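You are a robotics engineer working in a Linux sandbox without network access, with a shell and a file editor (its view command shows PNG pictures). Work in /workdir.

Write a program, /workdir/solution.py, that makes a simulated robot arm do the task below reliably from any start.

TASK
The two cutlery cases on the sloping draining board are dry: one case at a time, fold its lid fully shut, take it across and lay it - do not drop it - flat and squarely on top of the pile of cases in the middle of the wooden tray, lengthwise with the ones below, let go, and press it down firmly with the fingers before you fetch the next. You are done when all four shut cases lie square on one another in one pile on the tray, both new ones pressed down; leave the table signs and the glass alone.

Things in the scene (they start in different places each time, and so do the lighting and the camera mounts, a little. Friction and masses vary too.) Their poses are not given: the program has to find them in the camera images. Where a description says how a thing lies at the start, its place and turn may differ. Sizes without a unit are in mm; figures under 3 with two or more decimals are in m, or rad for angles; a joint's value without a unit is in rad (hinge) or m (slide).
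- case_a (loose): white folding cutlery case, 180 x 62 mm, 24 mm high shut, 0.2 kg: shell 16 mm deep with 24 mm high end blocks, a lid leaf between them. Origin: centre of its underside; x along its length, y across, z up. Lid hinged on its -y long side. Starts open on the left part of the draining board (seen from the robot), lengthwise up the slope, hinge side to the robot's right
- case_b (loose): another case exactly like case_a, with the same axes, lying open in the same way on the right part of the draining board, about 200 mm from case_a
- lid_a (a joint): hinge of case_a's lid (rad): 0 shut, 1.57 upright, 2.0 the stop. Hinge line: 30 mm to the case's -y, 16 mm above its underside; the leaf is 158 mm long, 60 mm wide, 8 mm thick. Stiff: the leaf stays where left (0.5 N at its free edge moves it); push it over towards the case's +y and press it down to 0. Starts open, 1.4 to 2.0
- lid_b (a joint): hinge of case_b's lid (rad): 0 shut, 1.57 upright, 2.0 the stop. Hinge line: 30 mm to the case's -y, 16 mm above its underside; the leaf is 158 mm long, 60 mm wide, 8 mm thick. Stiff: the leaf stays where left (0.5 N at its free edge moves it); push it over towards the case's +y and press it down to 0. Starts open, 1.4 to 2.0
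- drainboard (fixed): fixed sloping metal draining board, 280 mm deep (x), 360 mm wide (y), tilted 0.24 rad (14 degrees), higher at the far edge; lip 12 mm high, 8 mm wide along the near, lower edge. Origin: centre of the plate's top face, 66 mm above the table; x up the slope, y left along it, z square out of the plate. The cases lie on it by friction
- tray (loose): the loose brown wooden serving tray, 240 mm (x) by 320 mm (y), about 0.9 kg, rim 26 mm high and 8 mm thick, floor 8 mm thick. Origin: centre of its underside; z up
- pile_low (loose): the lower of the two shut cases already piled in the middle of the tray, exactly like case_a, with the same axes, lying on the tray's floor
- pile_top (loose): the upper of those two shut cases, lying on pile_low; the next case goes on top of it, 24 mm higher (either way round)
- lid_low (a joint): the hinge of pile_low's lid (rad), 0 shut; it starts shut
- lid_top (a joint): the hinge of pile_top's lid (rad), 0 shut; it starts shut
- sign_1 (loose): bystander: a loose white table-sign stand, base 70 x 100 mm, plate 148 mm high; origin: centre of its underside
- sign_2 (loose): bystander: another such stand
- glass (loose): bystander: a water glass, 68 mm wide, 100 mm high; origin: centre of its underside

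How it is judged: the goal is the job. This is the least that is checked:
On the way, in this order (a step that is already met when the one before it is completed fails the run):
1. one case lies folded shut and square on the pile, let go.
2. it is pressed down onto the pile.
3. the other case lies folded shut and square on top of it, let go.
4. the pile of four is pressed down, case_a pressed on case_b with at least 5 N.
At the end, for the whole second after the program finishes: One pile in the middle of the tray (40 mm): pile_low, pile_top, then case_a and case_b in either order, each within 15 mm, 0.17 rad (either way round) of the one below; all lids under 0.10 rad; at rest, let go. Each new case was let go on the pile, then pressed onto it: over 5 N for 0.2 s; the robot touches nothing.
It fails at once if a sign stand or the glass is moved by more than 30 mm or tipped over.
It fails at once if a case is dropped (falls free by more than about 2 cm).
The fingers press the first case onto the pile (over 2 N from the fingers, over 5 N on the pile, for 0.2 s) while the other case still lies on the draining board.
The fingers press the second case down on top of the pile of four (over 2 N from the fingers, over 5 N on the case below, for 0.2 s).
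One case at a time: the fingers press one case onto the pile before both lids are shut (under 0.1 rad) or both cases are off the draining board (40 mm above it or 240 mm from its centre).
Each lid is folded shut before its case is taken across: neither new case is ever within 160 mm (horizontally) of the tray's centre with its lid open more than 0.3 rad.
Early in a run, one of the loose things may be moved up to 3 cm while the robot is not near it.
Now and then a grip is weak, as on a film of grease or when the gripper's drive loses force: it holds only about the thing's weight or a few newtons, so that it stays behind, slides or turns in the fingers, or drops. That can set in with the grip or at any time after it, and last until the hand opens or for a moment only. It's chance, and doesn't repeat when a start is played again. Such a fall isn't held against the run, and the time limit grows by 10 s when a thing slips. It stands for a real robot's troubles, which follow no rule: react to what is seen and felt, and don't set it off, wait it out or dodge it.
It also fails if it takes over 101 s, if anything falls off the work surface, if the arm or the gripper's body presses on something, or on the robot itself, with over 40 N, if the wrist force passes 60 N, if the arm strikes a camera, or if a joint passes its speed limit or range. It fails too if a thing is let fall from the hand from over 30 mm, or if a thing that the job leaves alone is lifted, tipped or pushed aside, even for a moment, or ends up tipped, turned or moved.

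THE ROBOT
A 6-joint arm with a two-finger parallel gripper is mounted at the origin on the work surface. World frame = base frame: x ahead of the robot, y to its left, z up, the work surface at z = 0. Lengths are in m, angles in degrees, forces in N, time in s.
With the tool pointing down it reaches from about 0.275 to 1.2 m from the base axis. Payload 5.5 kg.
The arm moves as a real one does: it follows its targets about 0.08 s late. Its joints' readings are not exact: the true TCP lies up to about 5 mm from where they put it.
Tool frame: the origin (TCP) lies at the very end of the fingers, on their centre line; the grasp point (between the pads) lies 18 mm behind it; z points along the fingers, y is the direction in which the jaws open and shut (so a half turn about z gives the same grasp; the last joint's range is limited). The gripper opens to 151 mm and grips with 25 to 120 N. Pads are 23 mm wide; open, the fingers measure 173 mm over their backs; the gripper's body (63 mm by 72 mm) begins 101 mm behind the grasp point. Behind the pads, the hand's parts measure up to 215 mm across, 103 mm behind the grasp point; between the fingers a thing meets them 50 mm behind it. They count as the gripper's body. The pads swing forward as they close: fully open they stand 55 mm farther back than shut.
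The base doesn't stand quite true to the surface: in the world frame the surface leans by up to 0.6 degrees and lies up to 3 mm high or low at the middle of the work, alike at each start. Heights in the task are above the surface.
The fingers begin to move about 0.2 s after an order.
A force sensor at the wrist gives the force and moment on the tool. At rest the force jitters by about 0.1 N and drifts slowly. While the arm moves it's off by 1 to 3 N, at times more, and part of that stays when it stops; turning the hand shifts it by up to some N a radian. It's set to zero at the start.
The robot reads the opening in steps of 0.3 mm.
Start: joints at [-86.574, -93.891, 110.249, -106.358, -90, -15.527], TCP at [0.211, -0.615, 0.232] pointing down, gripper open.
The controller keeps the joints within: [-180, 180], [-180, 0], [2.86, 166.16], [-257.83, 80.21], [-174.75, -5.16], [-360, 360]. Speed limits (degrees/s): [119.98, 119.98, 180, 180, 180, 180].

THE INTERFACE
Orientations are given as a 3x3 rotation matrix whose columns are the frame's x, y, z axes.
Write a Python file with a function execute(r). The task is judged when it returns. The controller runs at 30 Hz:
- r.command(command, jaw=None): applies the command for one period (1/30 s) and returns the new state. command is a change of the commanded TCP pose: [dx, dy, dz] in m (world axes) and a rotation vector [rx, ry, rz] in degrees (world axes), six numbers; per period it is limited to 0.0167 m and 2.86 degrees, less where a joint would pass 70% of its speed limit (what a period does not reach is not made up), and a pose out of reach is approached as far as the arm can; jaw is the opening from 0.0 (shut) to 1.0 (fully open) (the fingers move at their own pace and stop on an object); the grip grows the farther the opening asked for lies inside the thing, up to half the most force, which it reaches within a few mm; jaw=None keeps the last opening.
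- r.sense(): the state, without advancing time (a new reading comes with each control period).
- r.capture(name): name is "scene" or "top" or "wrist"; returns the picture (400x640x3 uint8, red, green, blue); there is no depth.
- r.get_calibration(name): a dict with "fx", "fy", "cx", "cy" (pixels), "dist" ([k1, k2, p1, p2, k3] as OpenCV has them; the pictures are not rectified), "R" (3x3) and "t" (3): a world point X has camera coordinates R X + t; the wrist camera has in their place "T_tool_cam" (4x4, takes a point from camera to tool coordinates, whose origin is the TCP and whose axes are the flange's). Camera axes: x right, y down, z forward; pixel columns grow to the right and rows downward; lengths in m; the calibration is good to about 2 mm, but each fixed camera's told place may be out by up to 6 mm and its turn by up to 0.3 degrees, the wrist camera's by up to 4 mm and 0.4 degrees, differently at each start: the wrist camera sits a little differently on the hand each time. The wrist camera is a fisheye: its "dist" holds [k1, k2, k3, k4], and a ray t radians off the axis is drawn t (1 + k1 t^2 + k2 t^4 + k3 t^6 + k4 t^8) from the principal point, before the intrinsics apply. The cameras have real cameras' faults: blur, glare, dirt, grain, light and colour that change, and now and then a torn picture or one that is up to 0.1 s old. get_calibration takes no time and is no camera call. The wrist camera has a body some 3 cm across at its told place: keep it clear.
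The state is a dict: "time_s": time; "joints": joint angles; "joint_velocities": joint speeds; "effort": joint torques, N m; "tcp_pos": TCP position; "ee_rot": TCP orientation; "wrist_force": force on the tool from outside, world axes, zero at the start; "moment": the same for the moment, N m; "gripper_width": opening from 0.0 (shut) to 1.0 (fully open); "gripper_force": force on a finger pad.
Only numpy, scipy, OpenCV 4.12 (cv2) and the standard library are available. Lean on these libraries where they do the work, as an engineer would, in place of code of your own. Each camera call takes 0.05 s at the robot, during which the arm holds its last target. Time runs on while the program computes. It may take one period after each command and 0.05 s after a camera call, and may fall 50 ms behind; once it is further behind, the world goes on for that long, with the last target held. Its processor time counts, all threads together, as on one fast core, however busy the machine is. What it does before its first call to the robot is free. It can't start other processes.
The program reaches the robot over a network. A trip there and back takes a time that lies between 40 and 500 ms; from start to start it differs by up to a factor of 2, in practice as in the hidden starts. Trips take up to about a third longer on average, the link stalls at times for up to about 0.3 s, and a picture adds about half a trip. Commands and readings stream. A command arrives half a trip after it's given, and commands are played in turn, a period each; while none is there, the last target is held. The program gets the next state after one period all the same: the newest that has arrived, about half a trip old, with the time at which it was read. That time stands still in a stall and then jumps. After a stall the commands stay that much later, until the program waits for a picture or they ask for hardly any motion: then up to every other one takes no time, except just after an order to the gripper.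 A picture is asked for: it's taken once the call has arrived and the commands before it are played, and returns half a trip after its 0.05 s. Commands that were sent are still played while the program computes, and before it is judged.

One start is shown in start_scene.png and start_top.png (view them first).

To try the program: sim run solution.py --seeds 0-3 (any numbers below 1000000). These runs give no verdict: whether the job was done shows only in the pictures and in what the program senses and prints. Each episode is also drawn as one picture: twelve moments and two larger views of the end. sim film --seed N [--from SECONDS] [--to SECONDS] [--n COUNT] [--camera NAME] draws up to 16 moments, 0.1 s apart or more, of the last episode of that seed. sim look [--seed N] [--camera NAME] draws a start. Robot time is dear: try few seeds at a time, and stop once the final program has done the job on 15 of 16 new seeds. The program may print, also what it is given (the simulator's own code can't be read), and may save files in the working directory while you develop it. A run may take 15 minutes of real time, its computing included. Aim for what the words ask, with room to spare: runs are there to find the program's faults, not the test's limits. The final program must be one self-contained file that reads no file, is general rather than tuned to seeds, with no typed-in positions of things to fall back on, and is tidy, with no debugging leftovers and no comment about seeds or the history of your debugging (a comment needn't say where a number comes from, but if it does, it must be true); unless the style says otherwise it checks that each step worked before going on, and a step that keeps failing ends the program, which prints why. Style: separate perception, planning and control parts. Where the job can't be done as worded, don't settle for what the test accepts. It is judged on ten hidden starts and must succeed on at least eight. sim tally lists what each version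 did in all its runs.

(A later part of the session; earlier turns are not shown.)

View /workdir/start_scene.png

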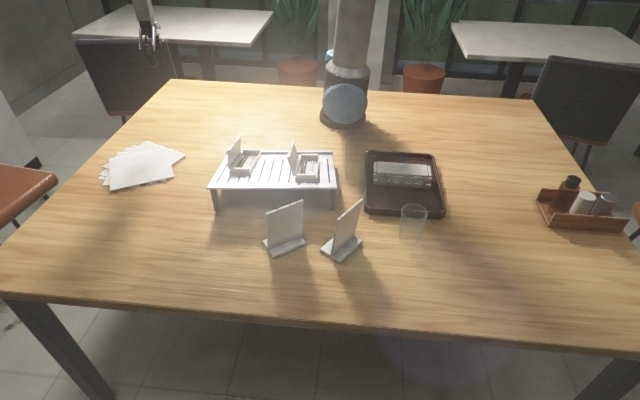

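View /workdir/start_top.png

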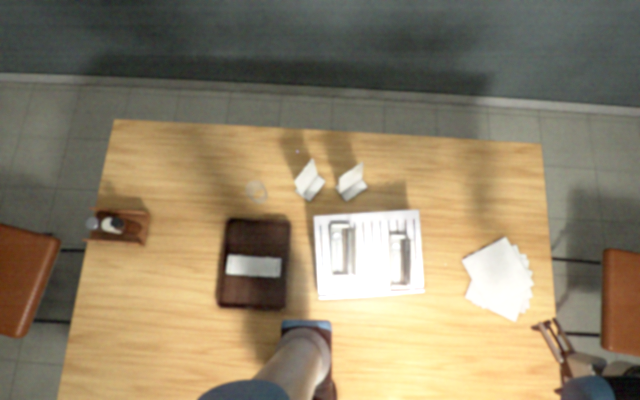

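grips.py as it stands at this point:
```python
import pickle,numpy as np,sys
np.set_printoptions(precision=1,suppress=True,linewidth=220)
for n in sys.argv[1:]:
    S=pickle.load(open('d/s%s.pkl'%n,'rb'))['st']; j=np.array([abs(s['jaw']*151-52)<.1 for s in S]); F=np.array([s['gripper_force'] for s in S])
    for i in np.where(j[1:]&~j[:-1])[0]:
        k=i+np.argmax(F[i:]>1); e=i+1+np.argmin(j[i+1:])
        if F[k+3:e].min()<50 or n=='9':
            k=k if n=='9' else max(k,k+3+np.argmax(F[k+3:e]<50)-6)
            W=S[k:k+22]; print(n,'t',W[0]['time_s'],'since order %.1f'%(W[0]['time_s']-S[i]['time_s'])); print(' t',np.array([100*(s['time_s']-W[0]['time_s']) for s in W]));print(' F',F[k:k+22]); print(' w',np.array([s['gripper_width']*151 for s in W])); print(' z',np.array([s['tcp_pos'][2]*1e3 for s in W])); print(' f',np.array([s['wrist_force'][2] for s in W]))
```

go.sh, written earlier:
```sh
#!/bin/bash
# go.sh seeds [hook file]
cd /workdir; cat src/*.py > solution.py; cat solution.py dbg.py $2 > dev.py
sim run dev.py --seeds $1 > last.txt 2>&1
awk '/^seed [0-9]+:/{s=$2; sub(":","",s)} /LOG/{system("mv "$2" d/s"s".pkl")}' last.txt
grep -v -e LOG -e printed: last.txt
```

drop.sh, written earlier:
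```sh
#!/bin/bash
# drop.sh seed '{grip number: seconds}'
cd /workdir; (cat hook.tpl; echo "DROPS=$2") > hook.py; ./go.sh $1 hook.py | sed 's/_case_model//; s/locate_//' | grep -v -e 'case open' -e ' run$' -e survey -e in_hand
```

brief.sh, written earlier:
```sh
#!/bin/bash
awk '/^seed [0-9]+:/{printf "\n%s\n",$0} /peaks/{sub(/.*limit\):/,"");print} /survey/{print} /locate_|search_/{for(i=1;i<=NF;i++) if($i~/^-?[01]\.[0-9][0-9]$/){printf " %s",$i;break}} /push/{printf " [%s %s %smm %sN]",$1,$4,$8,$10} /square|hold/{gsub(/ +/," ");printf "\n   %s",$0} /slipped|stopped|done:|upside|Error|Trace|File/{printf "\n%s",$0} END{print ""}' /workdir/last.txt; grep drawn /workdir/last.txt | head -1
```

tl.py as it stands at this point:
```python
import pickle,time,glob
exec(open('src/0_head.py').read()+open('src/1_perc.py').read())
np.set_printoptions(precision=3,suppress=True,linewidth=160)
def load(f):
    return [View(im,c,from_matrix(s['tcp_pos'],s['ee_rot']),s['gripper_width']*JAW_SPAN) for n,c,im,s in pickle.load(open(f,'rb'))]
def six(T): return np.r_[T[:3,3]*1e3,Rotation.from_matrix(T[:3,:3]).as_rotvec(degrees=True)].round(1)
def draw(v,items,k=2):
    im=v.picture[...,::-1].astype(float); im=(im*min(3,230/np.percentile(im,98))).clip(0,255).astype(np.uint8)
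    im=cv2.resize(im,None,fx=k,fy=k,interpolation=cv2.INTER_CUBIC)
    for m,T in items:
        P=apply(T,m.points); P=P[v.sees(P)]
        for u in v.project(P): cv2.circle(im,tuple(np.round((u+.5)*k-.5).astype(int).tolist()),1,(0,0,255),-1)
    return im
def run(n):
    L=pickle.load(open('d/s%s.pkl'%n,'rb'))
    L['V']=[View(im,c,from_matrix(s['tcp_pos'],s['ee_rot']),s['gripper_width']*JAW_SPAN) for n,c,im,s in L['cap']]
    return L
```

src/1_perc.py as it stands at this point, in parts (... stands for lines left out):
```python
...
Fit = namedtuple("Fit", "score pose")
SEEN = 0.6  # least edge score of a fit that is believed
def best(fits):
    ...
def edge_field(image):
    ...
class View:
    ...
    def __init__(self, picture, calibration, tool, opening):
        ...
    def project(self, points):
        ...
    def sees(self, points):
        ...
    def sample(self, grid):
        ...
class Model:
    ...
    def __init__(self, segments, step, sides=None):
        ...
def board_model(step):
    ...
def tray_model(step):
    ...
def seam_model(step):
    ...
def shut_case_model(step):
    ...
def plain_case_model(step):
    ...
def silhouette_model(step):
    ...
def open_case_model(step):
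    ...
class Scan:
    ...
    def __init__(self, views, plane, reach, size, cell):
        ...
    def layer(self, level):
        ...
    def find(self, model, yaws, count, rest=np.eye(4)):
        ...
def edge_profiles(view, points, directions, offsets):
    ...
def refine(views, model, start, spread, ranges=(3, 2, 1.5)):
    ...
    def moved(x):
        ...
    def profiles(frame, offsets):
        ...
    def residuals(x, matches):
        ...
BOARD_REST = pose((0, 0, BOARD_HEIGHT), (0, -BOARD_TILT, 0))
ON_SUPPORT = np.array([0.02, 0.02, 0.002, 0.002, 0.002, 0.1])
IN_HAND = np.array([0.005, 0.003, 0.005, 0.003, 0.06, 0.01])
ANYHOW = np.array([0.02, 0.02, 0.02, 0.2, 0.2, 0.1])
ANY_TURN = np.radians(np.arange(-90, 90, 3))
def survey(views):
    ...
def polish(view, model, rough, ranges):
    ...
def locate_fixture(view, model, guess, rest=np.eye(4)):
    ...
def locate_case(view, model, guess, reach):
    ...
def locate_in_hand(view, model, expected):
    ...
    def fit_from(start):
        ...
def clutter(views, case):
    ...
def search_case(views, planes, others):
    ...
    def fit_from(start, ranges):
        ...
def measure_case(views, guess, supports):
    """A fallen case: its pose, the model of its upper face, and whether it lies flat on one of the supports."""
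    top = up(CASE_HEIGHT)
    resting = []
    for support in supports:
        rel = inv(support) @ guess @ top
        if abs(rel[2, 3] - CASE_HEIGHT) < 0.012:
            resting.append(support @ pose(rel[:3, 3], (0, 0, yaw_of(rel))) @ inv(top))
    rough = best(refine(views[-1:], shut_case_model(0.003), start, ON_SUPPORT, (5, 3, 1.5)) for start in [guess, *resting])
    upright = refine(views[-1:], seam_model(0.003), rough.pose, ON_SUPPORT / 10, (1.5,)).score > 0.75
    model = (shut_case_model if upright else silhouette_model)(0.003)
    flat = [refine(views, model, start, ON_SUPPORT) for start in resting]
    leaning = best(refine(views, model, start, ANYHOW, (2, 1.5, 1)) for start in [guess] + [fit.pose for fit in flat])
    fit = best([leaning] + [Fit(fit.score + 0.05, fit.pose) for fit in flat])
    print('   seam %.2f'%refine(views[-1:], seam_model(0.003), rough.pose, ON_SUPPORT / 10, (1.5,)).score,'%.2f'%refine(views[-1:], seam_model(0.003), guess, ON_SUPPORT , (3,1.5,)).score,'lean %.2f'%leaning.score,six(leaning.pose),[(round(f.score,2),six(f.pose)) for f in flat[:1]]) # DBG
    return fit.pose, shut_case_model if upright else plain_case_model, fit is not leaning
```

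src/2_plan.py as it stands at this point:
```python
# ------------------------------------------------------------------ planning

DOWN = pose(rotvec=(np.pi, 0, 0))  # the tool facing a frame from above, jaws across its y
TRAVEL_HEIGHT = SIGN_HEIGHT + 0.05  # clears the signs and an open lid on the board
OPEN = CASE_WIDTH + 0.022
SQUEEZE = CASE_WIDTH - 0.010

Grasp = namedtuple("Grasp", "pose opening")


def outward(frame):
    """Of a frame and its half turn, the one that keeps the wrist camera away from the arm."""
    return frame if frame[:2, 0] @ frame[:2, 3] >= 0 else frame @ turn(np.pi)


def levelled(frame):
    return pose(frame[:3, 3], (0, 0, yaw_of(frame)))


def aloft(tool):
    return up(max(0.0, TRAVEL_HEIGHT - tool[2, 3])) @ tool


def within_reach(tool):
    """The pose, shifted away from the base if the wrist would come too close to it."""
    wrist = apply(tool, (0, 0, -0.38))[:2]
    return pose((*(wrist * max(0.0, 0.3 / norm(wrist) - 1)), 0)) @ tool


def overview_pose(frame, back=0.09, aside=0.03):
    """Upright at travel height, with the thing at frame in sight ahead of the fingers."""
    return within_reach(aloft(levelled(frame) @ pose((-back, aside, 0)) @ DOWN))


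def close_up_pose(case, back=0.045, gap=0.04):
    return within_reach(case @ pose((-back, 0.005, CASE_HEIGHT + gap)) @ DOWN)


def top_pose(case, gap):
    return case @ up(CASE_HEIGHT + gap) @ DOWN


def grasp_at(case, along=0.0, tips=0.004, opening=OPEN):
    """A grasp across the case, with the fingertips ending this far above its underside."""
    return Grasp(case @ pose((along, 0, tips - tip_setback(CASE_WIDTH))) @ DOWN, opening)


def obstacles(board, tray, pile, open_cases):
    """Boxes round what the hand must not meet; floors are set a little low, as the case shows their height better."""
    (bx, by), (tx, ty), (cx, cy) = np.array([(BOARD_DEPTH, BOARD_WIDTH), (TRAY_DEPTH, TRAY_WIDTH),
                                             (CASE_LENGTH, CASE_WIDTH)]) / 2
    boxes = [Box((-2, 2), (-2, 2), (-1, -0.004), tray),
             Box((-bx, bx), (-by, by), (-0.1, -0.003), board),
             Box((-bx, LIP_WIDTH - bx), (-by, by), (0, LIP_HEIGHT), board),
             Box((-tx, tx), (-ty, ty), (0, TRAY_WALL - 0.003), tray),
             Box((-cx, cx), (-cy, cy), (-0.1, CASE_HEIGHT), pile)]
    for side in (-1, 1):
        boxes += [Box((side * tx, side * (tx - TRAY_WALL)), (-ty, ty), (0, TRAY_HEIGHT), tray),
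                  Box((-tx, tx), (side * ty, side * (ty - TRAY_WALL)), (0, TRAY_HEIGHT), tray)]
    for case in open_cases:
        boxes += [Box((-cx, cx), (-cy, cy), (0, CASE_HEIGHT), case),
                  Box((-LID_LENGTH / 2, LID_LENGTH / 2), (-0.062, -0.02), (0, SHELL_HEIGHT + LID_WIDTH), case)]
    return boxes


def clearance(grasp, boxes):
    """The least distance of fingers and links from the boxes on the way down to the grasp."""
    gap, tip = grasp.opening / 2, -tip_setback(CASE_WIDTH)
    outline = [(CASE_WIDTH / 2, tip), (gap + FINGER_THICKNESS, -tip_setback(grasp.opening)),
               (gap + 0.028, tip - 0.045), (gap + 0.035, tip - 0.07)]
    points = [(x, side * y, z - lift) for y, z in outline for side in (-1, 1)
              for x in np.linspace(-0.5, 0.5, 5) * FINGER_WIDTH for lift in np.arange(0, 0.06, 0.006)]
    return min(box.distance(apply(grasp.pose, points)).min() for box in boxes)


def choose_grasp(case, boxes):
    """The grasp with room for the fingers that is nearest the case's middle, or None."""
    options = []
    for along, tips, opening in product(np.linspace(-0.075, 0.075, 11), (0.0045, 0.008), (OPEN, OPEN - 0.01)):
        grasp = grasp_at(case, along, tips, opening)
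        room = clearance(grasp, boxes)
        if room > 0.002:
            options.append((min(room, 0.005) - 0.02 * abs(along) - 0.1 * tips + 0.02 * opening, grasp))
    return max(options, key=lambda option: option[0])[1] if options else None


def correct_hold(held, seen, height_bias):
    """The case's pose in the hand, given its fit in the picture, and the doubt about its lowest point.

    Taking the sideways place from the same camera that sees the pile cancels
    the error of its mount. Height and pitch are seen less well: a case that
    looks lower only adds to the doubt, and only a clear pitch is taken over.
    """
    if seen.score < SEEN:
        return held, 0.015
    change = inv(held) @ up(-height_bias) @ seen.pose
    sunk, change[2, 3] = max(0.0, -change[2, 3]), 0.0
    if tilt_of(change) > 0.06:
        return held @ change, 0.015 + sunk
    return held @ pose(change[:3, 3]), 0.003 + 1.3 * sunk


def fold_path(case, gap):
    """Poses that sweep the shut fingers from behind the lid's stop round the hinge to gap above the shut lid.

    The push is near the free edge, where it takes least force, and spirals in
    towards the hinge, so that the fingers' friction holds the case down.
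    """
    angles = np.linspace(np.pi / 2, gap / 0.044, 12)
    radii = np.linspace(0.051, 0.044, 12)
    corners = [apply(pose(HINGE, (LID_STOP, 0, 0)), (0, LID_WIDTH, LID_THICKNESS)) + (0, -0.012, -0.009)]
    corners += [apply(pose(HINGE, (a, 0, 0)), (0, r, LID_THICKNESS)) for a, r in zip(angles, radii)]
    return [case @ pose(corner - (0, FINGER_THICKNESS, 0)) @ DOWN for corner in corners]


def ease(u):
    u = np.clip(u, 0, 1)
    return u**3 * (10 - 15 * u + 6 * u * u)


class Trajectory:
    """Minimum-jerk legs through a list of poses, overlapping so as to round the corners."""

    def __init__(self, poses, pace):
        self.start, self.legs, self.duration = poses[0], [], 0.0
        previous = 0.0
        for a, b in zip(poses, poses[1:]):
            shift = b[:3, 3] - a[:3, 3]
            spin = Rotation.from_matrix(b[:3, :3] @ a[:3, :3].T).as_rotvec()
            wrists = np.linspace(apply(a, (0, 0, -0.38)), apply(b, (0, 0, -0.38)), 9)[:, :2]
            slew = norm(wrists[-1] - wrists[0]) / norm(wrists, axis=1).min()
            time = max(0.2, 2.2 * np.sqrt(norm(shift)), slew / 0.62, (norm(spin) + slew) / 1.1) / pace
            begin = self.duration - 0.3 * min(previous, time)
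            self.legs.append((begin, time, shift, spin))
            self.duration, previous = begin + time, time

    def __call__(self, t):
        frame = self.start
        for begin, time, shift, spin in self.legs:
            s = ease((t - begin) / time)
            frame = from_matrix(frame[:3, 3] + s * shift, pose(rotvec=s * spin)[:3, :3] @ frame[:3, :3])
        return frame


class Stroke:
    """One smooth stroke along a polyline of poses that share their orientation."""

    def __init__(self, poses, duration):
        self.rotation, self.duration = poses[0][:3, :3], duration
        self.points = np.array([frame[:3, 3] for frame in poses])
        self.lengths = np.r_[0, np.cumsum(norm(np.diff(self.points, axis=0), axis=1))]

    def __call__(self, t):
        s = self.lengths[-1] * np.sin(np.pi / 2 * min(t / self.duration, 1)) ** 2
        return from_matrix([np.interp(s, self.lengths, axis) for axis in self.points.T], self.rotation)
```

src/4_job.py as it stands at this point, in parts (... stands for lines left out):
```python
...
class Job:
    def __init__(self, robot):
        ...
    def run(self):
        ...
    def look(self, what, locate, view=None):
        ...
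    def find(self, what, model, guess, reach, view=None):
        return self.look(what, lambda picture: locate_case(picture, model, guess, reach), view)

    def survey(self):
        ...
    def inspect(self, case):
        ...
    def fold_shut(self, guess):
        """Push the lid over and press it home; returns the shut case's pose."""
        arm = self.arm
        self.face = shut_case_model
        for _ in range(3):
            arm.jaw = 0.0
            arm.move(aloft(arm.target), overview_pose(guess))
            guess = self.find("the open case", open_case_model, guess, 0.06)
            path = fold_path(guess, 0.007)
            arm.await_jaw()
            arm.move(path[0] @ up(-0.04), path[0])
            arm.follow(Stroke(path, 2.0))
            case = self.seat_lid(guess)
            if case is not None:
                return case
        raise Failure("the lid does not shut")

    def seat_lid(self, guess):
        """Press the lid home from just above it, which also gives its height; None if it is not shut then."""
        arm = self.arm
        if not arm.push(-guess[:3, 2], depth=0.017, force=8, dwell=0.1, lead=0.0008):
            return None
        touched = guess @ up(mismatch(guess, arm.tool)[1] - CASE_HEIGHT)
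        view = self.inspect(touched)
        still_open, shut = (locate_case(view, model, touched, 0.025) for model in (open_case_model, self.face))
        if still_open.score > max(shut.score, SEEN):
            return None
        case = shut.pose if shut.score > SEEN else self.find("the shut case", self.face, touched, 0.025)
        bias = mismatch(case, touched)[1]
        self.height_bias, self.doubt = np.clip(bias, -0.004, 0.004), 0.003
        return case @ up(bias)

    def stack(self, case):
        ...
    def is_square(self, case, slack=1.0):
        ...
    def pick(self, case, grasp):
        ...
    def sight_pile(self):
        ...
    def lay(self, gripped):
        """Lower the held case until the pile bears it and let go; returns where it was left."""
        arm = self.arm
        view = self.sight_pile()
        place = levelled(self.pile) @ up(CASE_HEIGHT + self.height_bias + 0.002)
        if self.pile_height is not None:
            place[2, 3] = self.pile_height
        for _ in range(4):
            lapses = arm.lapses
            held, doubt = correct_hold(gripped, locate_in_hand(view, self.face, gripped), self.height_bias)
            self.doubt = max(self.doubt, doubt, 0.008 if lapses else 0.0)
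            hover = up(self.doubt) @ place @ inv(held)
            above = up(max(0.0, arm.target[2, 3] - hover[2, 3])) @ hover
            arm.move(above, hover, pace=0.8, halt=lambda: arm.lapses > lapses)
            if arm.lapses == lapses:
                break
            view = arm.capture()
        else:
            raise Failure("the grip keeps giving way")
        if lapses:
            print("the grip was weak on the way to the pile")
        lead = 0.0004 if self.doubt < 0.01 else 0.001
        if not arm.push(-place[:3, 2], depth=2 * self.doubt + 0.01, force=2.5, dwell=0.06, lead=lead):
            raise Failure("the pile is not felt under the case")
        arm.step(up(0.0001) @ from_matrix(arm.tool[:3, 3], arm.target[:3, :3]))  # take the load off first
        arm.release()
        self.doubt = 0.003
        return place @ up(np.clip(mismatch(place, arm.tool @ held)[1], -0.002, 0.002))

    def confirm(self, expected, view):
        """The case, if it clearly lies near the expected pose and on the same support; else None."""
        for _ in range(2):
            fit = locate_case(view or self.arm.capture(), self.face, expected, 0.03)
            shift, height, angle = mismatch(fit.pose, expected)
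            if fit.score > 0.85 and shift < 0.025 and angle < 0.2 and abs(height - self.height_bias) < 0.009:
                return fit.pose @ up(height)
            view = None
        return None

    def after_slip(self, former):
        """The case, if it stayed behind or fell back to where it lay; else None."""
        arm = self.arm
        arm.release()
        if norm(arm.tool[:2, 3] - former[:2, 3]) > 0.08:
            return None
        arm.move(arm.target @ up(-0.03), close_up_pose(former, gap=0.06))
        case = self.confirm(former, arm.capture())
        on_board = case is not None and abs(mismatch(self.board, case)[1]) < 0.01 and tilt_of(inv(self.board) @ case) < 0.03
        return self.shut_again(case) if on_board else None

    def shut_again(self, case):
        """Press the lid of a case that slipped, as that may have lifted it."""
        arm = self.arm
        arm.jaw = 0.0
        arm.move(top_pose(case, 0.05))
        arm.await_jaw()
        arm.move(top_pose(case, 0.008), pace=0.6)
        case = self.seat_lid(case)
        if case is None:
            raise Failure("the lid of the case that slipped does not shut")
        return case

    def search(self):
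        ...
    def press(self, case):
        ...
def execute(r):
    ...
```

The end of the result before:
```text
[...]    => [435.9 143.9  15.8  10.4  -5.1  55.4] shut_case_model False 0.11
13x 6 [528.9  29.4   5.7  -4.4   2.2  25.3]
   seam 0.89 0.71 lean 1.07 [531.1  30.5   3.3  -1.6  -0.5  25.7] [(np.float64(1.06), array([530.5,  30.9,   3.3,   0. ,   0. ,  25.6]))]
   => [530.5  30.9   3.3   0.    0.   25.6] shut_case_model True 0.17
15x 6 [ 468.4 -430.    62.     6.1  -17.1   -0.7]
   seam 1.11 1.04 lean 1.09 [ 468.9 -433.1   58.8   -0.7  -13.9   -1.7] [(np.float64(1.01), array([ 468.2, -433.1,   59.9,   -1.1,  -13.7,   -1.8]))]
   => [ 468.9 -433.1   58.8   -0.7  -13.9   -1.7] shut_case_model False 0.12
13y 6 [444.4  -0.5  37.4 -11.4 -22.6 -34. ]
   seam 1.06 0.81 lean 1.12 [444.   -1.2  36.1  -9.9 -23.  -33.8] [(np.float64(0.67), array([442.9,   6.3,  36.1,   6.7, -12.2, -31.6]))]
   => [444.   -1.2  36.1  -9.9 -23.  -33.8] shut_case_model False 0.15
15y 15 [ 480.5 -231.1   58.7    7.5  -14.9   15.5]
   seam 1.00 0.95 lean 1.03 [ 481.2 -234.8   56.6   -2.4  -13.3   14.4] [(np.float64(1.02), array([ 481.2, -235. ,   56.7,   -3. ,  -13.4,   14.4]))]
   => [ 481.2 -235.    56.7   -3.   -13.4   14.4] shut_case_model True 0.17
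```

```bash
cd /workdir; python3 - <<'E'
s=open('src/1_perc.py').read()
s=''.join(l for l in s.splitlines(True) if 'DBG' not in l)
s=s.replace(".score > 0.75",".score > 0.5")
s=s.replace('''    fit = best([leaning] + [Fit(fit.score + 0.05, fit.pose) for fit in flat])
    return fit.pose, shut_case_model if upright else plain_case_model, fit is not leaning''','''    case = best([leaning] + [Fit(fit.score + 0.05, fit.pose) for fit in flat]).pose  # a near tie goes to flat
    lies_flat = any(tilt_of(inv(rest) @ case) < 0.03 for rest in resting)
    return case, shut_case_model if upright else plain_case_model, lies_flat''')
open('src/1_perc.py','w').write(s)
s=open('src/2_plan.py').read()
s=s.replace('''def close_up_pose''','''def open_case_pose(case):
    """Upright, just higher than an open lid, looking into the case from the side away from it."""
    return within_reach(levelled(case) @ pose((-0.085, 0.03, 0.105)) @ DOWN)


def close_up_pose''')
open('src/2_plan.py','w').write(s)
s=open('src/4_job.py').read()
s=s.replace("arm.move(aloft(arm.target), overview_pose(guess))","arm.move(aloft(arm.target), aloft(open_case_pose(guess)), open_case_pose(guess))")
s=s.replace("shift, height, angle = mismatch(fit.pose, expected)","shift, height, _ = mismatch(fit.pose, expected)").replace(" and angle < 0.2 and"," and")
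a=s.index("    def after_slip"); b=s.index("    def shut_again")
s=s[:a]+'''    def after_slip(self, former):
        """The case, if it slipped straight down onto the pile or back onto its place on the board; else None."""
        arm = self.arm
        arm.release()
        over_pile = mismatch(self.pile, arm.tool)[0] < 0.03
        over_board = mismatch(levelled(former), arm.tool)[0] < 0.08 and tilt_of(inv(self.board) @ former) < 0.03
        if not (over_pile or over_board):
            return None
        expected = self.place() if over_pile else former
        arm.move(arm.target @ up(-0.03), close_up_pose(expected, gap=0.06))
        case = self.confirm(expected, arm.capture())
        self.doubt = 0.005
        return case if case is None or over_pile else self.shut_again(case)

'''+s[b:]
s=s.replace('''        place = levelled(self.pile) @ up(CASE_HEIGHT + self.height_bias + 0.002)
        if self.pile_height is not None:
            place[2, 3] = self.pile_height
''','''        place = self.place()
''')
s=s.replace('''    def lay(''','''    def place(self):
        """Where the next case belongs; a little high, as long as the pile has only been seen and not touched."""
        place = levelled(self.pile) @ up(CASE_HEIGHT + self.height_bias + 0.002)
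        if self.pile_height is not None:
            place[2, 3] = self.pile_height
        return place

    def lay(''')
open('src/4_job.py','w').write(s)
E
cat > t8.py <<'E'
from tl import *
import sys
for n in sys.argv[1:]:
    L=run(n); V=L['V']; C=L['calls']; B=locate_fixture(V[2],board_model,C[0][4],BOARD_REST).pose
    o=[c[4] for c in C if c[1]==['open_case_model'] and c[5][1]==.06]
    e=[locate_case(V[2],open_case_model,B@pose((0,y,0)),.06) for y in(-.1,.1)]
    p=[c[4] for c in C if c[0]=='locate_case' and c[5][1]==.05][0]; s=survey(V[:2]); t=locate_fixture(V[5],tray_model,s[1].pose)
    print(n,[(six(inv(B)@a)[[0,1,5]].tolist(),round(mismatch(a,b.pose)[0]*1e3),round(float(b.score),1)) for a,b in zip(o,e)],'pile',round(mismatch(p,s[2].pose)[0]*1e3),'tray',round(mismatch(t.pose,s[1].pose)[0]*1e3),'off-centre',round(mismatch(t.pose,p)[0]*1e3))
E
python3 t8.py 2 3 4 5 6 7 8 9 11 12 13 14 15 22
sed -i 's/d+.2:/d+.3:/' hook.tpl; ./drop.sh 16 '{1:4.6,2:3.9,3:3.9}' >/dev/null; ./brief.sh
```

```text
2 [([-9.6, -98.4, 1.8], 0, 1.2), ([-17.3, 99.8, -4.5], 2, 0.8)] pile 2 tray 11 off-centre 12
3 [([-9.6, -101.3, 6.1], 0, 1.2), ([7.1, 85.2, 0.2], 66, 0.8)] pile 13 tray 10 off-centre 12
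4 [([-10.1, -96.0, -1.6], 0, 1.1), ([14.9, 97.0, -0.3], 2, 0.7)] pile 12 tray 8 off-centre 24
5 [([-9.2, -91.4, 4.8], 0, 1.1), ([-29.3, 107.6, -3.6], 3, 0.9)] pile 6 tray 5 off-centre 3
6 [([-32.1, -91.0, 3.9], 0, 1.1), ([4.9, 86.3, 5.1], 3, 0.9)] pile 11 tray 4 off-centre 16
7 [([-19.3, -104.2, 0.9], 0, 1.0), ([11.8, 94.9, -3.0], 24, 0.7)] pile 9 tray 7 off-centre 8
8 [([-23.7, -109.8, -1.2], 0, 1.1), ([-26.9, 96.4, -3.6], 6, 0.7)] pile 18 tray 12 off-centre 4
9 [([-33.6, -94.8, 4.0], 0, 1.1), ([-30.4, 94.5, -6.0], 44, 0.7)] pile 10 tray 13 off-centre 12
11 [([2.3, -108.6, 4.1], 0, 1.1), ([19.6, 98.6, 0.3], 2, 0.9)] pile 5 tray 13 off-centre 17
12 [([-27.7, -107.5, -0.3], 0, 1.0), ([14.9, 105.0, 0.4], 61, 0.8)] pile 14 tray 18 off-centre 20
13 [([-28.5, -104.5, -0.6], 0, 1.1), ([12.3, 107.7, 2.9], 4, 0.8)] pile 12 tray 14 off-centre 17
14 [([1.3, -97.1, -0.1], 0, 1.2), ([-6.6, 97.5, -5.9], 1, 0.9)] pile 15 tray 8 off-centre 9
15 [([-3.5, -91.9, 5.3], 0, 1.2), ([-7.5, 107.5, 4.5], 27, 0.6)] pile 14 tray 14 off-centre 16
22 [([-8.1, -107.3, 4.0], 0, 1.0), ([-29.0, 97.8, -6.7], 5, 0.8)] pile 10 tray 5 off-centre 21

seed 16: ran (89.13 s, 3.2 s of it while the program computed)
 {'wrist_N': 26.59, 'joint_speed': 0.45}
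      survey [(0.64, [636.0, -300.0, -20.9]), (0.72, [618.0, 270.0, 21.0]), (0.65, [626.9, 269.1, 15.0])]
 1.36 1.06 [9.0 True 11.2mm 18.2N] 0.52 1.25 0.96 1.42
    hold [ 0.2 0.6 -1.1 0. 1.1 0. ] doubt 4.5
    the case slipped at 21.7 s 1.12 1.12
    hold-measure [515.8 341.1 20.8 -1.4 8.2 11.4] -> [516. 341.8 20.9 -0.6 8.5 11.4] shut_case_model False
    square? [-77.4 104.3 -14.8 0.6 8.5 -3.9] bias -3.0 1.09 1.44
    hold [ 0.1 1. -0.8 0. -0.5 0.1] doubt 4.0
    the case slipped at 34.8 s 1.31
    square? [ 5.1 0.2 23. -0. -0. 3. ] bias -3.0 [39.1 True 4.3mm 12.7N] 1.37
    square? [ 5.4 0.1 27. -0. -0. 3. ] bias -3.0 1.07 [50.4 True 10.2mm 15.1N] 0.55 1.23 1.11 1.38
    hold [0.8 0.5 0.5 0. 0.2 0. ] doubt 3.0
    the case slipped at 62.3 s 1.18 1.05
    hold-measure [510.9 331.7 22.2 -0.7 8.9 15.8] -> [511.1 332.3 21.8 -0.1 9.3 15.8] shut_case_model False
    square? [-84.8 101.7 -38.5 1.3 9.2 -2.6] bias -2.4 1.10 1.24
    hold [ 0.3 0.9 -0.4 0. -0.6 -0. ] doubt 3.6 [75.8 True 4.9mm 1.9N] 1.27
    square? [-0.3 -0.7 22.6 0. -0. 0.1] bias -2.4 [83.7 True 4.9mm 12.5N] 1.30
    square? [ 0. -0.8 23.2 0. -0. 0.2] bias -2.4
    done: both cases are shut, laid square on the pile and pressed down
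seed 16 drawn, picture: /workdir/pics/film_33_16.png
```

```bash
cd /workdir; cat src/3_ctrl.py src/4_job.py; awk 'length>120{print FILENAME": "FNR": "length}' src/*.py; wc -l solution.py; python3 -m pyflakes solution.py
```

```bash
cd /workdir; ./go.sh 100-105 >/dev/null; ./brief.sh | grep -v survey;  python3 grips.py 100 101 102 103 104 105 | grep -v '^ [tf]'
```

```text
# ------------------------------------------------------------------- control

PERIOD = 1 / 30
FIRM_GRIP = 40
ON_SHELL = (0.0586, 0.066)  # openings of a good grip: the pads give 2 mm, and the lid alone is 2 mm narrower


class Slipped(Exception):
    """The case is no longer held."""


class Arm:
    """Motion, touch, gripper and cameras on top of the robot's incremental interface."""

    def __init__(self, robot):
        self.robot = robot
        self.state = robot.sense()
        self.target = self.tool
        self.jaw = self.opening
        self.holding = False
        self.weak = False  # the grip has lost its force
        self.lapses = 0  # times it has done so since it closed
        self.last_held = self.tool

    @property
    def tool(self):
        return from_matrix(self.state["tcp_pos"], self.state["ee_rot"])

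    @property
    def opening(self):
        return self.state["gripper_width"] * JAW_SPAN

    @property
    def time(self):
        return self.state["time_s"]

    @property
    def lost(self):
        return self.holding and self.opening < SQUEEZE + 0.004

    def step(self, target=None):
        """Command one period; True if a new reading came with it."""
        target = self.target if target is None else target
        spin = Rotation.from_matrix(target[:3, :3] @ self.target[:3, :3].T).as_rotvec(degrees=True)
        before = self.time
        self.state = self.robot.command(np.r_[target[:3, 3] - self.target[:3, 3], spin], self.jaw / JAW_SPAN)
        self.target = target
        if self.holding and not self.lost:
            self.last_held = self.tool
        weak = self.holding and self.state["gripper_force"] < FIRM_GRIP
        self.lapses += weak and not self.weak
        self.weak = weak
        return self.time > before

    def readings(self, count):
        """Hold still for this many new readings."""
        states = []
        while len(states) < count:
            if self.step():
                states.append(self.state)
        return states

    def follow(self, trajectory, halt=lambda: False):
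        """Play a trajectory: slower while the grip is weak, and braking if the case is lost or halt says so."""
        t, rate = 0.0, 1.0
        while t < trajectory.duration and rate > 0.01:
            t += rate * PERIOD
            self.step(trajectory(t))
            if self.lost or halt():
                rate -= 0.2
            else:
                rate += np.clip((0.6 if self.weak else 1.0) - rate, -0.03, 0.03)
        arrived = self.settle()
        if self.lost:
            raise Slipped
        return arrived

    def settle(self):
        """Wait for the arm to reach its target; if it comes to rest short of it, adopt its pose and return False."""
        still = 0
        while still < 12:
            error = inv(self.target) @ self.tool
            if norm(error[:3, 3]) < 0.0002 and norm(error[:3, :3] - np.eye(3)) < 0.002:
                return True
            still = still + 1 if np.abs(self.readings(1)[0]["joint_velocities"]).max() < 1 else 0
        self.target = self.tool
        return False

    def move(self, *poses, pace=1.0, halt=lambda: False):
        """Move through the poses; if that ends against something, back off until the hand is free."""
        for _ in range(3):
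            arrived = self.follow(Trajectory([self.target, *poses], pace), halt)
            if self.back_off() or arrived or halt():
                return
            poses, pace = poses[-1:], 0.7 * pace
        if norm(self.tool[:3, 3] - poses[-1][:3, 3]) > 0.002:
            raise Failure("the arm cannot reach %s" % poses[-1][:3, 3].round(3))

    def back_off(self):
        """Rise while something bears the hand up; True if anything did."""
        for count in range(6):
            if self.state["wrist_force"][2] < 5 or self.readings(3)[-1]["wrist_force"][2] < 5:
                return count > 0
            self.follow(Trajectory([self.target, self.tool @ up(-0.002)], 1.0))
        raise Failure("the hand is caught on something")

    def await_jaw(self):
        for _ in range(75):
            if abs(self.opening - self.jaw) < 0.002:
                return
            self.readings(1)
        raise Failure("the fingers are blocked")

    def grip(self):
        """Close on a case; True if it is felt firmly between the pads."""
        self.lapses, self.last_held = 0, self.tool
        self.jaw, firm = CASE_WIDTH + 0.008, 0
        for _ in range(36):
            self.jaw = max(SQUEEZE, self.jaw - 0.0015)
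            force = self.readings(1)[0]["gripper_force"]
            firm = firm + 1 if force > FIRM_GRIP and ON_SHELL[0] < self.opening < ON_SHELL[1] else 0
            if firm == 4:
                self.holding = True
                return True
        return False

    def release(self, opening=OPEN):
        self.holding, self.jaw = False, opening
        self.await_jaw()

    def capture(self, camera="wrist"):
        picture = self.robot.capture(camera)
        self.state = self.robot.sense()
        return View(picture, self.robot.get_calibration(camera), self.tool, self.opening)

    def push(self, direction, depth, force, dwell, lead):
        """Creep along direction until force has been met for dwell seconds; False if nothing is there within depth.

        Contact is stiff and readings come late, so the target never runs more
        than lead ahead of the last reading. That bounds the force even in a stall.
        """
        tare = np.median([state["wrist_force"] for state in self.readings(4)], axis=0)
        start, travel, since, deadline = self.target, 0.0, None, self.time + 4 + 0.3 * depth / lead
        while travel < depth and self.time < deadline:
            if not self.step(pose(travel * direction) @ start):
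                continue
            if self.lost:
                raise Slipped
            felt = (tare - self.state["wrist_force"]) @ direction
            reached = (self.tool[:3, 3] - start[:3, 3]) @ direction
            if felt < min(0.6 * force, 2.5):
                travel = min(travel + lead / 5, reached + lead)
            else:
                travel += 1.5e-6 * (force - felt)
            if felt < 0.6 * force:
                since = None
            elif since is None:
                since = self.time
            elif self.time - since >= dwell:
                return True
        return False


# ----------------------------------------------------------------------- job

class Job:
    def __init__(self, robot):
        self.arm = Arm(robot)
        self.board = self.tray = None
        self.pile = None  # the pile's top case
        self.pile_height = None  # of its upper face, once that has been touched
        self.pile_face = shut_case_model
        self.face = shut_case_model  # of the case in work
        self.doubt = 0.0  # about the height of the case in work
        self.height_bias = 0.0  # height by touch less height by the wrist camera
        self.waiting = []  # open cases on the board, the next one first

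    def run(self):
        self.survey()
        while self.waiting:
            case = self.stack(self.fold_shut(self.waiting.pop(0)))
            self.press(case)
        print("done: both cases are shut, laid square on the pile and pressed down")

    def look(self, what, locate, view=None):
        """Locate a thing in a wrist picture, with new pictures from a little aside if that fails."""
        for aside in (0.0, 0.012, -0.024, None):
            fit = locate(view or self.arm.capture())
            if fit.score > SEEN:
                return fit.pose
            if aside is not None:
                self.arm.move(self.arm.target @ pose((-abs(aside), aside, -abs(aside))))
            view = None
        raise Failure("cannot see " + what)

    def find(self, what, model, guess, reach, view=None):
        return self.look(what, lambda picture: locate_case(picture, model, guess, reach), view)

    def survey(self):
        """Find the furniture with the fixed cameras, then the board and its cases with the wrist camera."""
        arm = self.arm
        for _ in range(4):
            fits = survey([arm.capture("scene"), arm.capture("top")])
            if min(fit.score for fit in fits) > 0.35:
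                break
        else:
            raise Failure("cannot find the draining board, the tray and the pile")
        board, self.tray, self.pile = fits[0].pose, fits[1].pose, outward(fits[2].pose)
        places = [pose((0, side * CASE_SPACING / 2, 0)) for side in (-1, 1)]
        arm.jaw = 0.0
        arm.move(aloft(arm.target), overview_pose(board @ places[0]))
        self.board = self.look("the draining board", lambda view: locate_fixture(view, board_model, board, BOARD_REST))
        self.waiting = [self.board @ place for place in places]

    def inspect(self, case):
        """Rise from a case, with the jaws open, and take a close-up of it."""
        self.arm.jaw = OPEN
        self.arm.move(self.arm.target @ up(-0.03), close_up_pose(case))
        self.arm.await_jaw()
        return self.arm.capture()

    def fold_shut(self, guess):
        """Push the lid over and press it home; returns the shut case's pose."""
        arm = self.arm
        self.face = shut_case_model
        for _ in range(3):
            arm.jaw = 0.0
            arm.move(aloft(arm.target), aloft(open_case_pose(guess)), open_case_pose(guess))
            guess = self.find("the open case", open_case_model, guess, 0.06)
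            path = fold_path(guess, 0.007)
            arm.await_jaw()
            arm.move(path[0] @ up(-0.04), path[0])
            arm.follow(Stroke(path, 2.0))
            case = self.seat_lid(guess)
            if case is not None:
                return case
        raise Failure("the lid does not shut")

    def seat_lid(self, guess):
        """Press the lid home from just above it, which also gives its height; None if it is not shut then."""
        arm = self.arm
        if not arm.push(-guess[:3, 2], depth=0.017, force=8, dwell=0.1, lead=0.0008):
            return None
        touched = guess @ up(mismatch(guess, arm.tool)[1] - CASE_HEIGHT)
        view = self.inspect(touched)
        still_open, shut = (locate_case(view, model, touched, 0.025) for model in (open_case_model, self.face))
        if still_open.score > max(shut.score, SEEN):
            return None
        case = shut.pose if shut.score > SEEN else self.find("the shut case", self.face, touched, 0.025)
        bias = mismatch(case, touched)[1]
        self.height_bias, self.doubt = np.clip(bias, -0.004, 0.004), 0.003
        return case @ up(bias)

    def stack(self, case):
        """Lay the case square on the pile, fetching it again if it slips; returns its pose there."""
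        grasp = grasp_at(case)
        for _ in range(5):
            try:
                case = self.lay(self.pick(case, grasp))
                case = self.confirm(case, self.inspect(case))
            except Slipped:
                print("the case slipped at %.1f s" % self.arm.time)
                case = self.after_slip(case)
            if case is None:
                case = self.search()
            if self.is_square(case):
                return case
            lift = up(self.height_bias)
            grasp = choose_grasp(case, obstacles(lift @ self.board, lift @ self.tray, self.pile, self.waiting))
            if grasp is None:
                raise Failure("the case lies where the fingers have no room to take it")
        raise Failure("the case does not come to lie square on the pile")

    def is_square(self, case, slack=1.0):
        shift, height, angle = mismatch(self.pile, case)
        return max(shift / 0.007, angle / 0.07, abs(height - CASE_HEIGHT) / 0.01, tilt_of(case) / 0.08) < slack

    def pick(self, case, grasp):
        """Take the case and carry it to beside the pile; returns its pose in the tool's frame."""
        arm = self.arm
        arm.release(grasp.opening)
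        arm.move(grasp.pose @ up(-0.04), grasp.pose)
        if not arm.grip():
            raise Slipped
        held = inv(grasp.pose) @ case
        arm.move(grasp.pose @ up(-0.03), aloft(levelled(case) @ inv(held)), overview_pose(self.pile, aside=0.1))
        return held

    def sight_pile(self):
        """Update the pile's pose from beside it; returns the view, which also shows the held case."""
        for attempt in range(2):
            if attempt:
                self.arm.move(overview_pose(self.pile, aside=0.1))
            view = self.arm.capture()
            pile = self.find("the pile", self.pile_face, self.pile, 0.05, view)
            shift, _, angle = mismatch(self.pile, pile)
            if self.pile_height is None or shift > 0.006 or angle > 0.04:
                self.pile = pile  # else the close-up after the last press is the better measurement
            if shift < 0.015:
                break
        return view

    def place(self):
        """Where the next case belongs; a little high, as long as the pile has only been seen and not touched."""
        place = levelled(self.pile) @ up(CASE_HEIGHT + self.height_bias + 0.002)
        if self.pile_height is not None:
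            place[2, 3] = self.pile_height
        return place

    def lay(self, gripped):
        """Lower the held case until the pile bears it and let go; returns where it was left."""
        arm = self.arm
        view = self.sight_pile()
        place = self.place()
        for _ in range(4):
            lapses = arm.lapses
            held, doubt = correct_hold(gripped, locate_in_hand(view, self.face, gripped), self.height_bias)
            self.doubt = max(self.doubt, doubt, 0.008 if lapses else 0.0)
            hover = up(self.doubt) @ place @ inv(held)
            above = up(max(0.0, arm.target[2, 3] - hover[2, 3])) @ hover
            arm.move(above, hover, pace=0.8, halt=lambda: arm.lapses > lapses)
            if arm.lapses == lapses:
                break
            view = arm.capture()
        else:
            raise Failure("the grip keeps giving way")
        if lapses:
            print("the grip was weak on the way to the pile")
        lead = 0.0004 if self.doubt < 0.01 else 0.001
        if not arm.push(-place[:3, 2], depth=2 * self.doubt + 0.01, force=2.5, dwell=0.06, lead=lead):
            raise Failure("the pile is not felt under the case")
        arm.step(up(0.0001) @ from_matrix(arm.tool[:3, 3], arm.target[:3, :3]))  # take the load off first
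        arm.release()
        self.doubt = 0.003
        return place @ up(np.clip(mismatch(place, arm.tool @ held)[1], -0.002, 0.002))

    def confirm(self, expected, view):
        """The case, if it clearly lies near the expected pose and on the same support; else None."""
        for _ in range(2):
            fit = locate_case(view or self.arm.capture(), self.face, expected, 0.03)
            shift, height, _ = mismatch(fit.pose, expected)
            if fit.score > 0.85 and shift < 0.025 and abs(height - self.height_bias) < 0.009:
                return fit.pose @ up(height)
            view = None
        return None

    def after_slip(self, former):
        """The case, if it slipped straight down onto the pile or back onto its place on the board; else None."""
        arm = self.arm
        arm.release()
        over_pile = mismatch(self.pile, arm.tool)[0] < 0.03
        over_board = mismatch(levelled(former), arm.tool)[0] < 0.08 and tilt_of(inv(self.board) @ former) < 0.03
        if not (over_pile or over_board):
            return None
        expected = self.place() if over_pile else former
        arm.move(arm.target @ up(-0.03), close_up_pose(expected, gap=0.06))
        case = self.confirm(expected, arm.capture())
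        self.doubt = 0.005
        return case if case is None or over_pile else self.shut_again(case)

    def shut_again(self, case):
        """Press the lid of a case that slipped, as that may have lifted it."""
        arm = self.arm
        arm.jaw = 0.0
        arm.move(top_pose(case, 0.05))
        arm.await_jaw()
        arm.move(top_pose(case, 0.008), pace=0.6)
        case = self.seat_lid(case)
        if case is None:
            raise Failure("the lid of the case that slipped does not shut")
        return case

    def search(self):
        """Find a fallen case, from two sides, round where it was last held."""
        arm = self.arm
        spot = levelled(arm.last_held)
        spot[:3, 3] = (*(arm.last_held[:2, 3] + arm.tool[:2, 3]) / 2, 0)
        on_board = self.board @ pose(apply(inv(self.board), spot[:3, 3]) * (1, 1, 0))
        planes = [spot @ up(0.005), spot @ up(0.03), spot @ up(self.pile[2, 3] + CASE_HEIGHT), on_board]
        for back in (0.1, 0.19, 0.02):
            views = []
            for aside in (0.06, -0.04):
                arm.move(aloft(arm.target), overview_pose(spot, back, aside))
                views.append(arm.capture())
            fit = search_case(views, planes, [self.pile, *self.waiting])
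            if fit.score > SEEN:
                break
        else:
            raise Failure("cannot find the case that slipped")
        case = outward(fit.pose)
        if tilt_of(case) > 0.7:
            raise Failure("the case that slipped lies too steeply to be taken")
        tray = locate_fixture(views[0], tray_model, self.tray)
        if tray.score > SEEN:
            self.tray = tray.pose
        views = []
        for tool in (aloft(close_up_pose(case, 0.14, 0.1)), close_up_pose(case, 0.02, 0.08)):
            arm.move(aloft(tool), tool)
            views.append(arm.capture())
        case, self.face, flat = measure_case(views, case, [self.board, self.tray, self.tray @ up(TRAY_WALL)])
        if self.face is plain_case_model:
            print("the case has landed upside down and will be piled that way up")
        case, self.doubt = up(self.height_bias) @ case, 0.008
        return self.shut_again(case) if flat else case

    def press(self, case):
        """Press the case onto the pile with the shut fingers and check that it stayed square."""
        arm = self.arm
        arm.jaw = 0.0
        arm.move(top_pose(case, 0.015))
        arm.await_jaw()
        for _ in range(2):
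            arm.move(top_pose(case, self.doubt))
            if arm.push(-case[:3, 2], depth=self.doubt + 0.012, force=16, dwell=0.6, lead=0.0008):
                break
        else:
            raise Failure("the case cannot be pressed down")
        self.pile_height = arm.tool[2, 3]
        case = up(self.pile_height - CASE_HEIGHT - case[2, 3]) @ levelled(case)
        case = self.find("the pressed case", self.face, case, 0.03, self.inspect(case))
        if not self.is_square(case, slack=1.4):
            raise Failure("the case has shifted under the press")
        self.pile, self.pile_face = outward(case), self.face


def execute(r):
    try:
        Job(r).run()
    except Failure as failure:
        print("stopped:", failure)
src/1_perc.py: 273: 121
src/1_perc.py: 311: 123
1023 solution.py
```

```text

seed 100: ran (63.08 s, 1.5 s of it while the program computed)
 {'wrist_N': 26.16, 'joint_speed': 0.52}
 1.30 1.13 [8.2 True 8.5mm 16.2N] 0.41 1.20 1.22 1.32
    hold [ 0.1 0.3 -1.3 0. 0.3 -0.2] doubt 4.7 [21.3 True 5.2mm 3.3N] 1.36
    square? [-0.1 -0.2 25.3 0. -0. -0.3] bias -0.5 [29.2 True 3.8mm 13.6N] 1.33
    square? [ 0.1 -0.4 25.4 0. -0. -0.3] bias -0.5 0.99 [39.4 True 7.5mm 11.5N] 0.50 1.13 1.31 1.37
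    hold [-0.2 0. -0.6 0. 1.4 0. ] doubt 3.8 [51.5 True 3.0mm 3.8N] 1.28
    square? [ 0.3 0.1 24. 0. -0. -0. ] bias -1.2 [58.0 True 4.0mm 13.4N] 1.26
    square? [ 0.6 -0.1 23.8 0. -0. -0.1] bias -1.2
    done: both cases are shut, laid square on the pile and pressed down
seed 101: ran (61.34 s, 1.62 s of it while the program computed)
 {'wrist_N': 24.57, 'joint_speed': 0.58}
 1.13 1.24 [7.6 True 8.2mm 16.9N] 0.43 1.07 1.28 1.26 1.38
    hold [ 0.2 -0.4 1.3 0. -0.2 -0.1] doubt 3.0 [21.8 True 4.8mm 4.5N] 1.25
    square? [-0.5 0.1 24.9 0. -0. -0.2] bias 0.5 [28.5 True 4.1mm 14.2N] 1.26
    square? [ 0.1 0.1 23.9 0. -0. -0.2] bias 0.5 1.19 [39.0 True 7.9mm 15.9N] 0.38 0.94 1.31 1.39
    hold [ 0.5 -0.5 -1.3 0. 0.1 -0.1] doubt 4.7 [50.6 True 3.8mm 3.4N] 1.27
    square? [-0.6 0.3 25. -0. -0. -0.3] bias -3.1 [56.7 True 4.1mm 13.3N] 1.25
    square? [-0.1 0.2 26.4 -0. -0. -0.3] bias -3.1
    done: both cases are shut, laid square on the pile and pressed down
seed 102: ran (54.11 s, 1.68 s of it while the program computed)
 {'wrist_N': 19.49, 'joint_speed': 0.53}
 1.32 1.06 [7.9 True 2.5mm 15.8N] 0.35 0.94 1.23 1.26
    hold [-1.6 0.1 2. 0. 1.7 0.5] doubt 3.0 [18.6 True 2.6mm 4.8N] 1.35
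    square? [ 0.5 0.5 30.1 0. -0. 0.7] bias 3.5 [24.3 True 4.0mm 12.8N] 1.34
    square? [ 0.6 0. 26.4 0. -0. 0.8] bias 3.5 1.18 [34.5 True 1.4mm 15.4N] 0.37 0.96 1.23 1.29
    hold [-1. 0.1 1.3 0. 0.5 0.2] doubt 3.0 [44.0 True 2.2mm 3.3N] 1.25
    square? [-0.3 0.3 27.5 0. -0. 0. ] bias 4.0 [49.4 True 4.0mm 12.5N] 1.28
    square? [-0. 0. 23.5 0. 0. 0.1] bias 4.0
    done: both cases are shut, laid square on the pile and pressed down
seed 103: ran (57.98 s, 1.58 s of it while the program computed)
 {'wrist_N': 25.46, 'joint_speed': 0.55}
 1.28 1.22 [7.7 True 9.5mm 20.1N] 0.55 1.17 1.04 1.28
    hold [-0.8 -1.4 0.3 0. 1.3 -0.2] doubt 3.0 [20.1 True 4.3mm 4.0N] 1.34
    square? [ 0.1 -0.4 25.9 0. -0. -0.1] bias 1.0 [26.4 True 3.8mm 12.2N] 1.34
    square? [ 0.4 -0.6 25.4 0. -0. -0.1] bias 1.0 1.21 [36.0 True 7.5mm 22.4N] 0.44 1.23 1.21 1.29
    hold [-0.1 -1.7 -1.5 0. 0.9 0.1] doubt 5.0 [47.0 True 4.4mm 3.7N] 1.32
    square? [-0.1 -0.1 24.3 -0. -0. 0.2] bias -1.7 [53.4 True 3.7mm 11.8N] 1.29
    square? [ 0.2 -0.3 23.6 -0. -0. 0.1] bias -1.7
    done: both cases are shut, laid square on the pile and pressed down
seed 104: ran (57.02 s, 1.53 s of it while the program computed)
 {'wrist_N': 25.33, 'joint_speed': 0.55}
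 1.38 1.23 [7.5 True 8.0mm 13.9N] 0.47 1.09 1.28 1.36
    hold [-0. 0.5 -2.6 0. 1. 0.1] doubt 6.4 [19.4 True 4.5mm 4.1N] 1.25
    square? [ 0.2 0.1 24.3 0. -0. 0.1] bias -3.7 [26.2 True 4.0mm 13.4N] 1.29
    square? [ 1. 0.3 24.1 0. -0. 0. ] bias -3.7 1.23 [35.6 True 7.9mm 15.8N] 0.45 1.16 1.26 1.37
    hold [0.1 0.6 0.6 0. 0.2 0.1] doubt 3.0 [46.9 True 2.2mm 3.5N] 1.26
    square? [-0.1 0.1 24.1 -0. 0. 0.2] bias -0.9 [52.2 True 4.0mm 12.7N] 1.26
    square? [ 0.3 0.2 25.7 -0. 0. 0.2] bias -0.9
    done: both cases are shut, laid square on the pile and pressed down
seed 105: ran (57.67 s, 1.55 s of it while the program computed)
 {'wrist_N': 26.9, 'joint_speed': 0.55}
 1.23 1.11 [7.4 True 10.8mm 15.5N] 0.39 1.01 1.17 1.35
    hold [-0.6 -3.2 -5.7 0. 1.5 0.1] doubt 10.5
    the grip was weak on the way to the pile [20.7 True 5.3mm 10.7N] 1.31
    square? [ 0.5 0.1 24. 0. -0. 0.2] bias -4.0 [26.2 True 3.2mm 13.2N] 1.29
    square? [ 0.9 0.2 23.5 0. -0. 0.3] bias -4.0 1.09 [36.2 True 6.8mm 19.5N] 0.46 1.12 1.28 1.36
    hold [-0.9 -3.4 -0.2 0. 1.7 -0.3] doubt 3.3 [47.4 True 2.6mm 4.1N] 1.30
    square? [ 0.3 0.5 25.1 0. -0. -0.2] bias -2.4 [53.1 True 3.7mm 13.0N] 1.27
    square? [ 0.7 0.4 25.6 0. -0. -0.2] bias -2.4
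    done: both cases are shut, laid square on the pile and pressed down
seed 100 drawn, picture: /workdir/pics/film_39_100.png
102 t 12.025 since order 0.0
 F [39.8 40.8 40.9 40.9 40.8 52.4 60.9 61.  60.9 60.9 60.9 60.9 60.9 61.  63.4 64.4 64.4 64.4 64.4 64.4 64.4 64.4]
 w [60.7 60.7 60.7 60.7 60.7 60.2 59.9 59.9 59.9 59.9 59.9 59.9 59.9 59.9 59.6 59.6 59.6 59.6 59.6 59.6 59.6 59.6]
 z [61.4 61.5 61.5 61.5 61.5 61.5 61.7 61.7 61.7 61.7 61.7 61.7 61.7 61.7 61.8 62.1 62.8 65.4 67.8 72.8 77.2 81.5]
105 t 13.7833 since order 0.2
 F [59.3 59.7 59.8 65.2 65.9 66.  14.3  9.7  8.6  8.3  7.9 71.6 70.2 70.2 70.3 70.3 70.3 70.3 70.3 70.3 70.3 70.3]
 w [59.9 59.9 59.9 59.6 59.6 59.6 61.7 61.7 61.7 61.7 61.7 59.1 59.1 59.1 59.1 59.1 59.1 59.1 59.1 59.1 59.1 59.1]
 z [53.2 53.2 53.2 53.2 53.1 53.1 52.9 52.7 52.8 53.  54.3 56.4 59.3 62.9 66.9 70.9 74.5 77.6 80.1 82.3 84.6 87.6]
105 t 41.1667 since order 0.0
 F [ 1.2  0.9  1.8 28.4 52.1 58.8 59.2 59.2 59.2 59.2 59.3 59.6 62.5 64.3 64.3 64.3 64.3 64.3 64.4 64.4 64.4 64.4]
 w [68.5 64.1 62.  61.2 60.2 59.9 59.9 59.9 59.9 59.9 59.9 59.9 59.6 59.6 59.6 59.6 59.6 59.6 59.6 59.6 59.6 59.6]
 z [59.  59.  59.  59.1 59.3 59.5 59.5 59.5 59.5 59.5 59.5 59.5 59.6 59.9 60.8 62.7 65.7 69.6 74.  78.4 82.2 85.4]
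```

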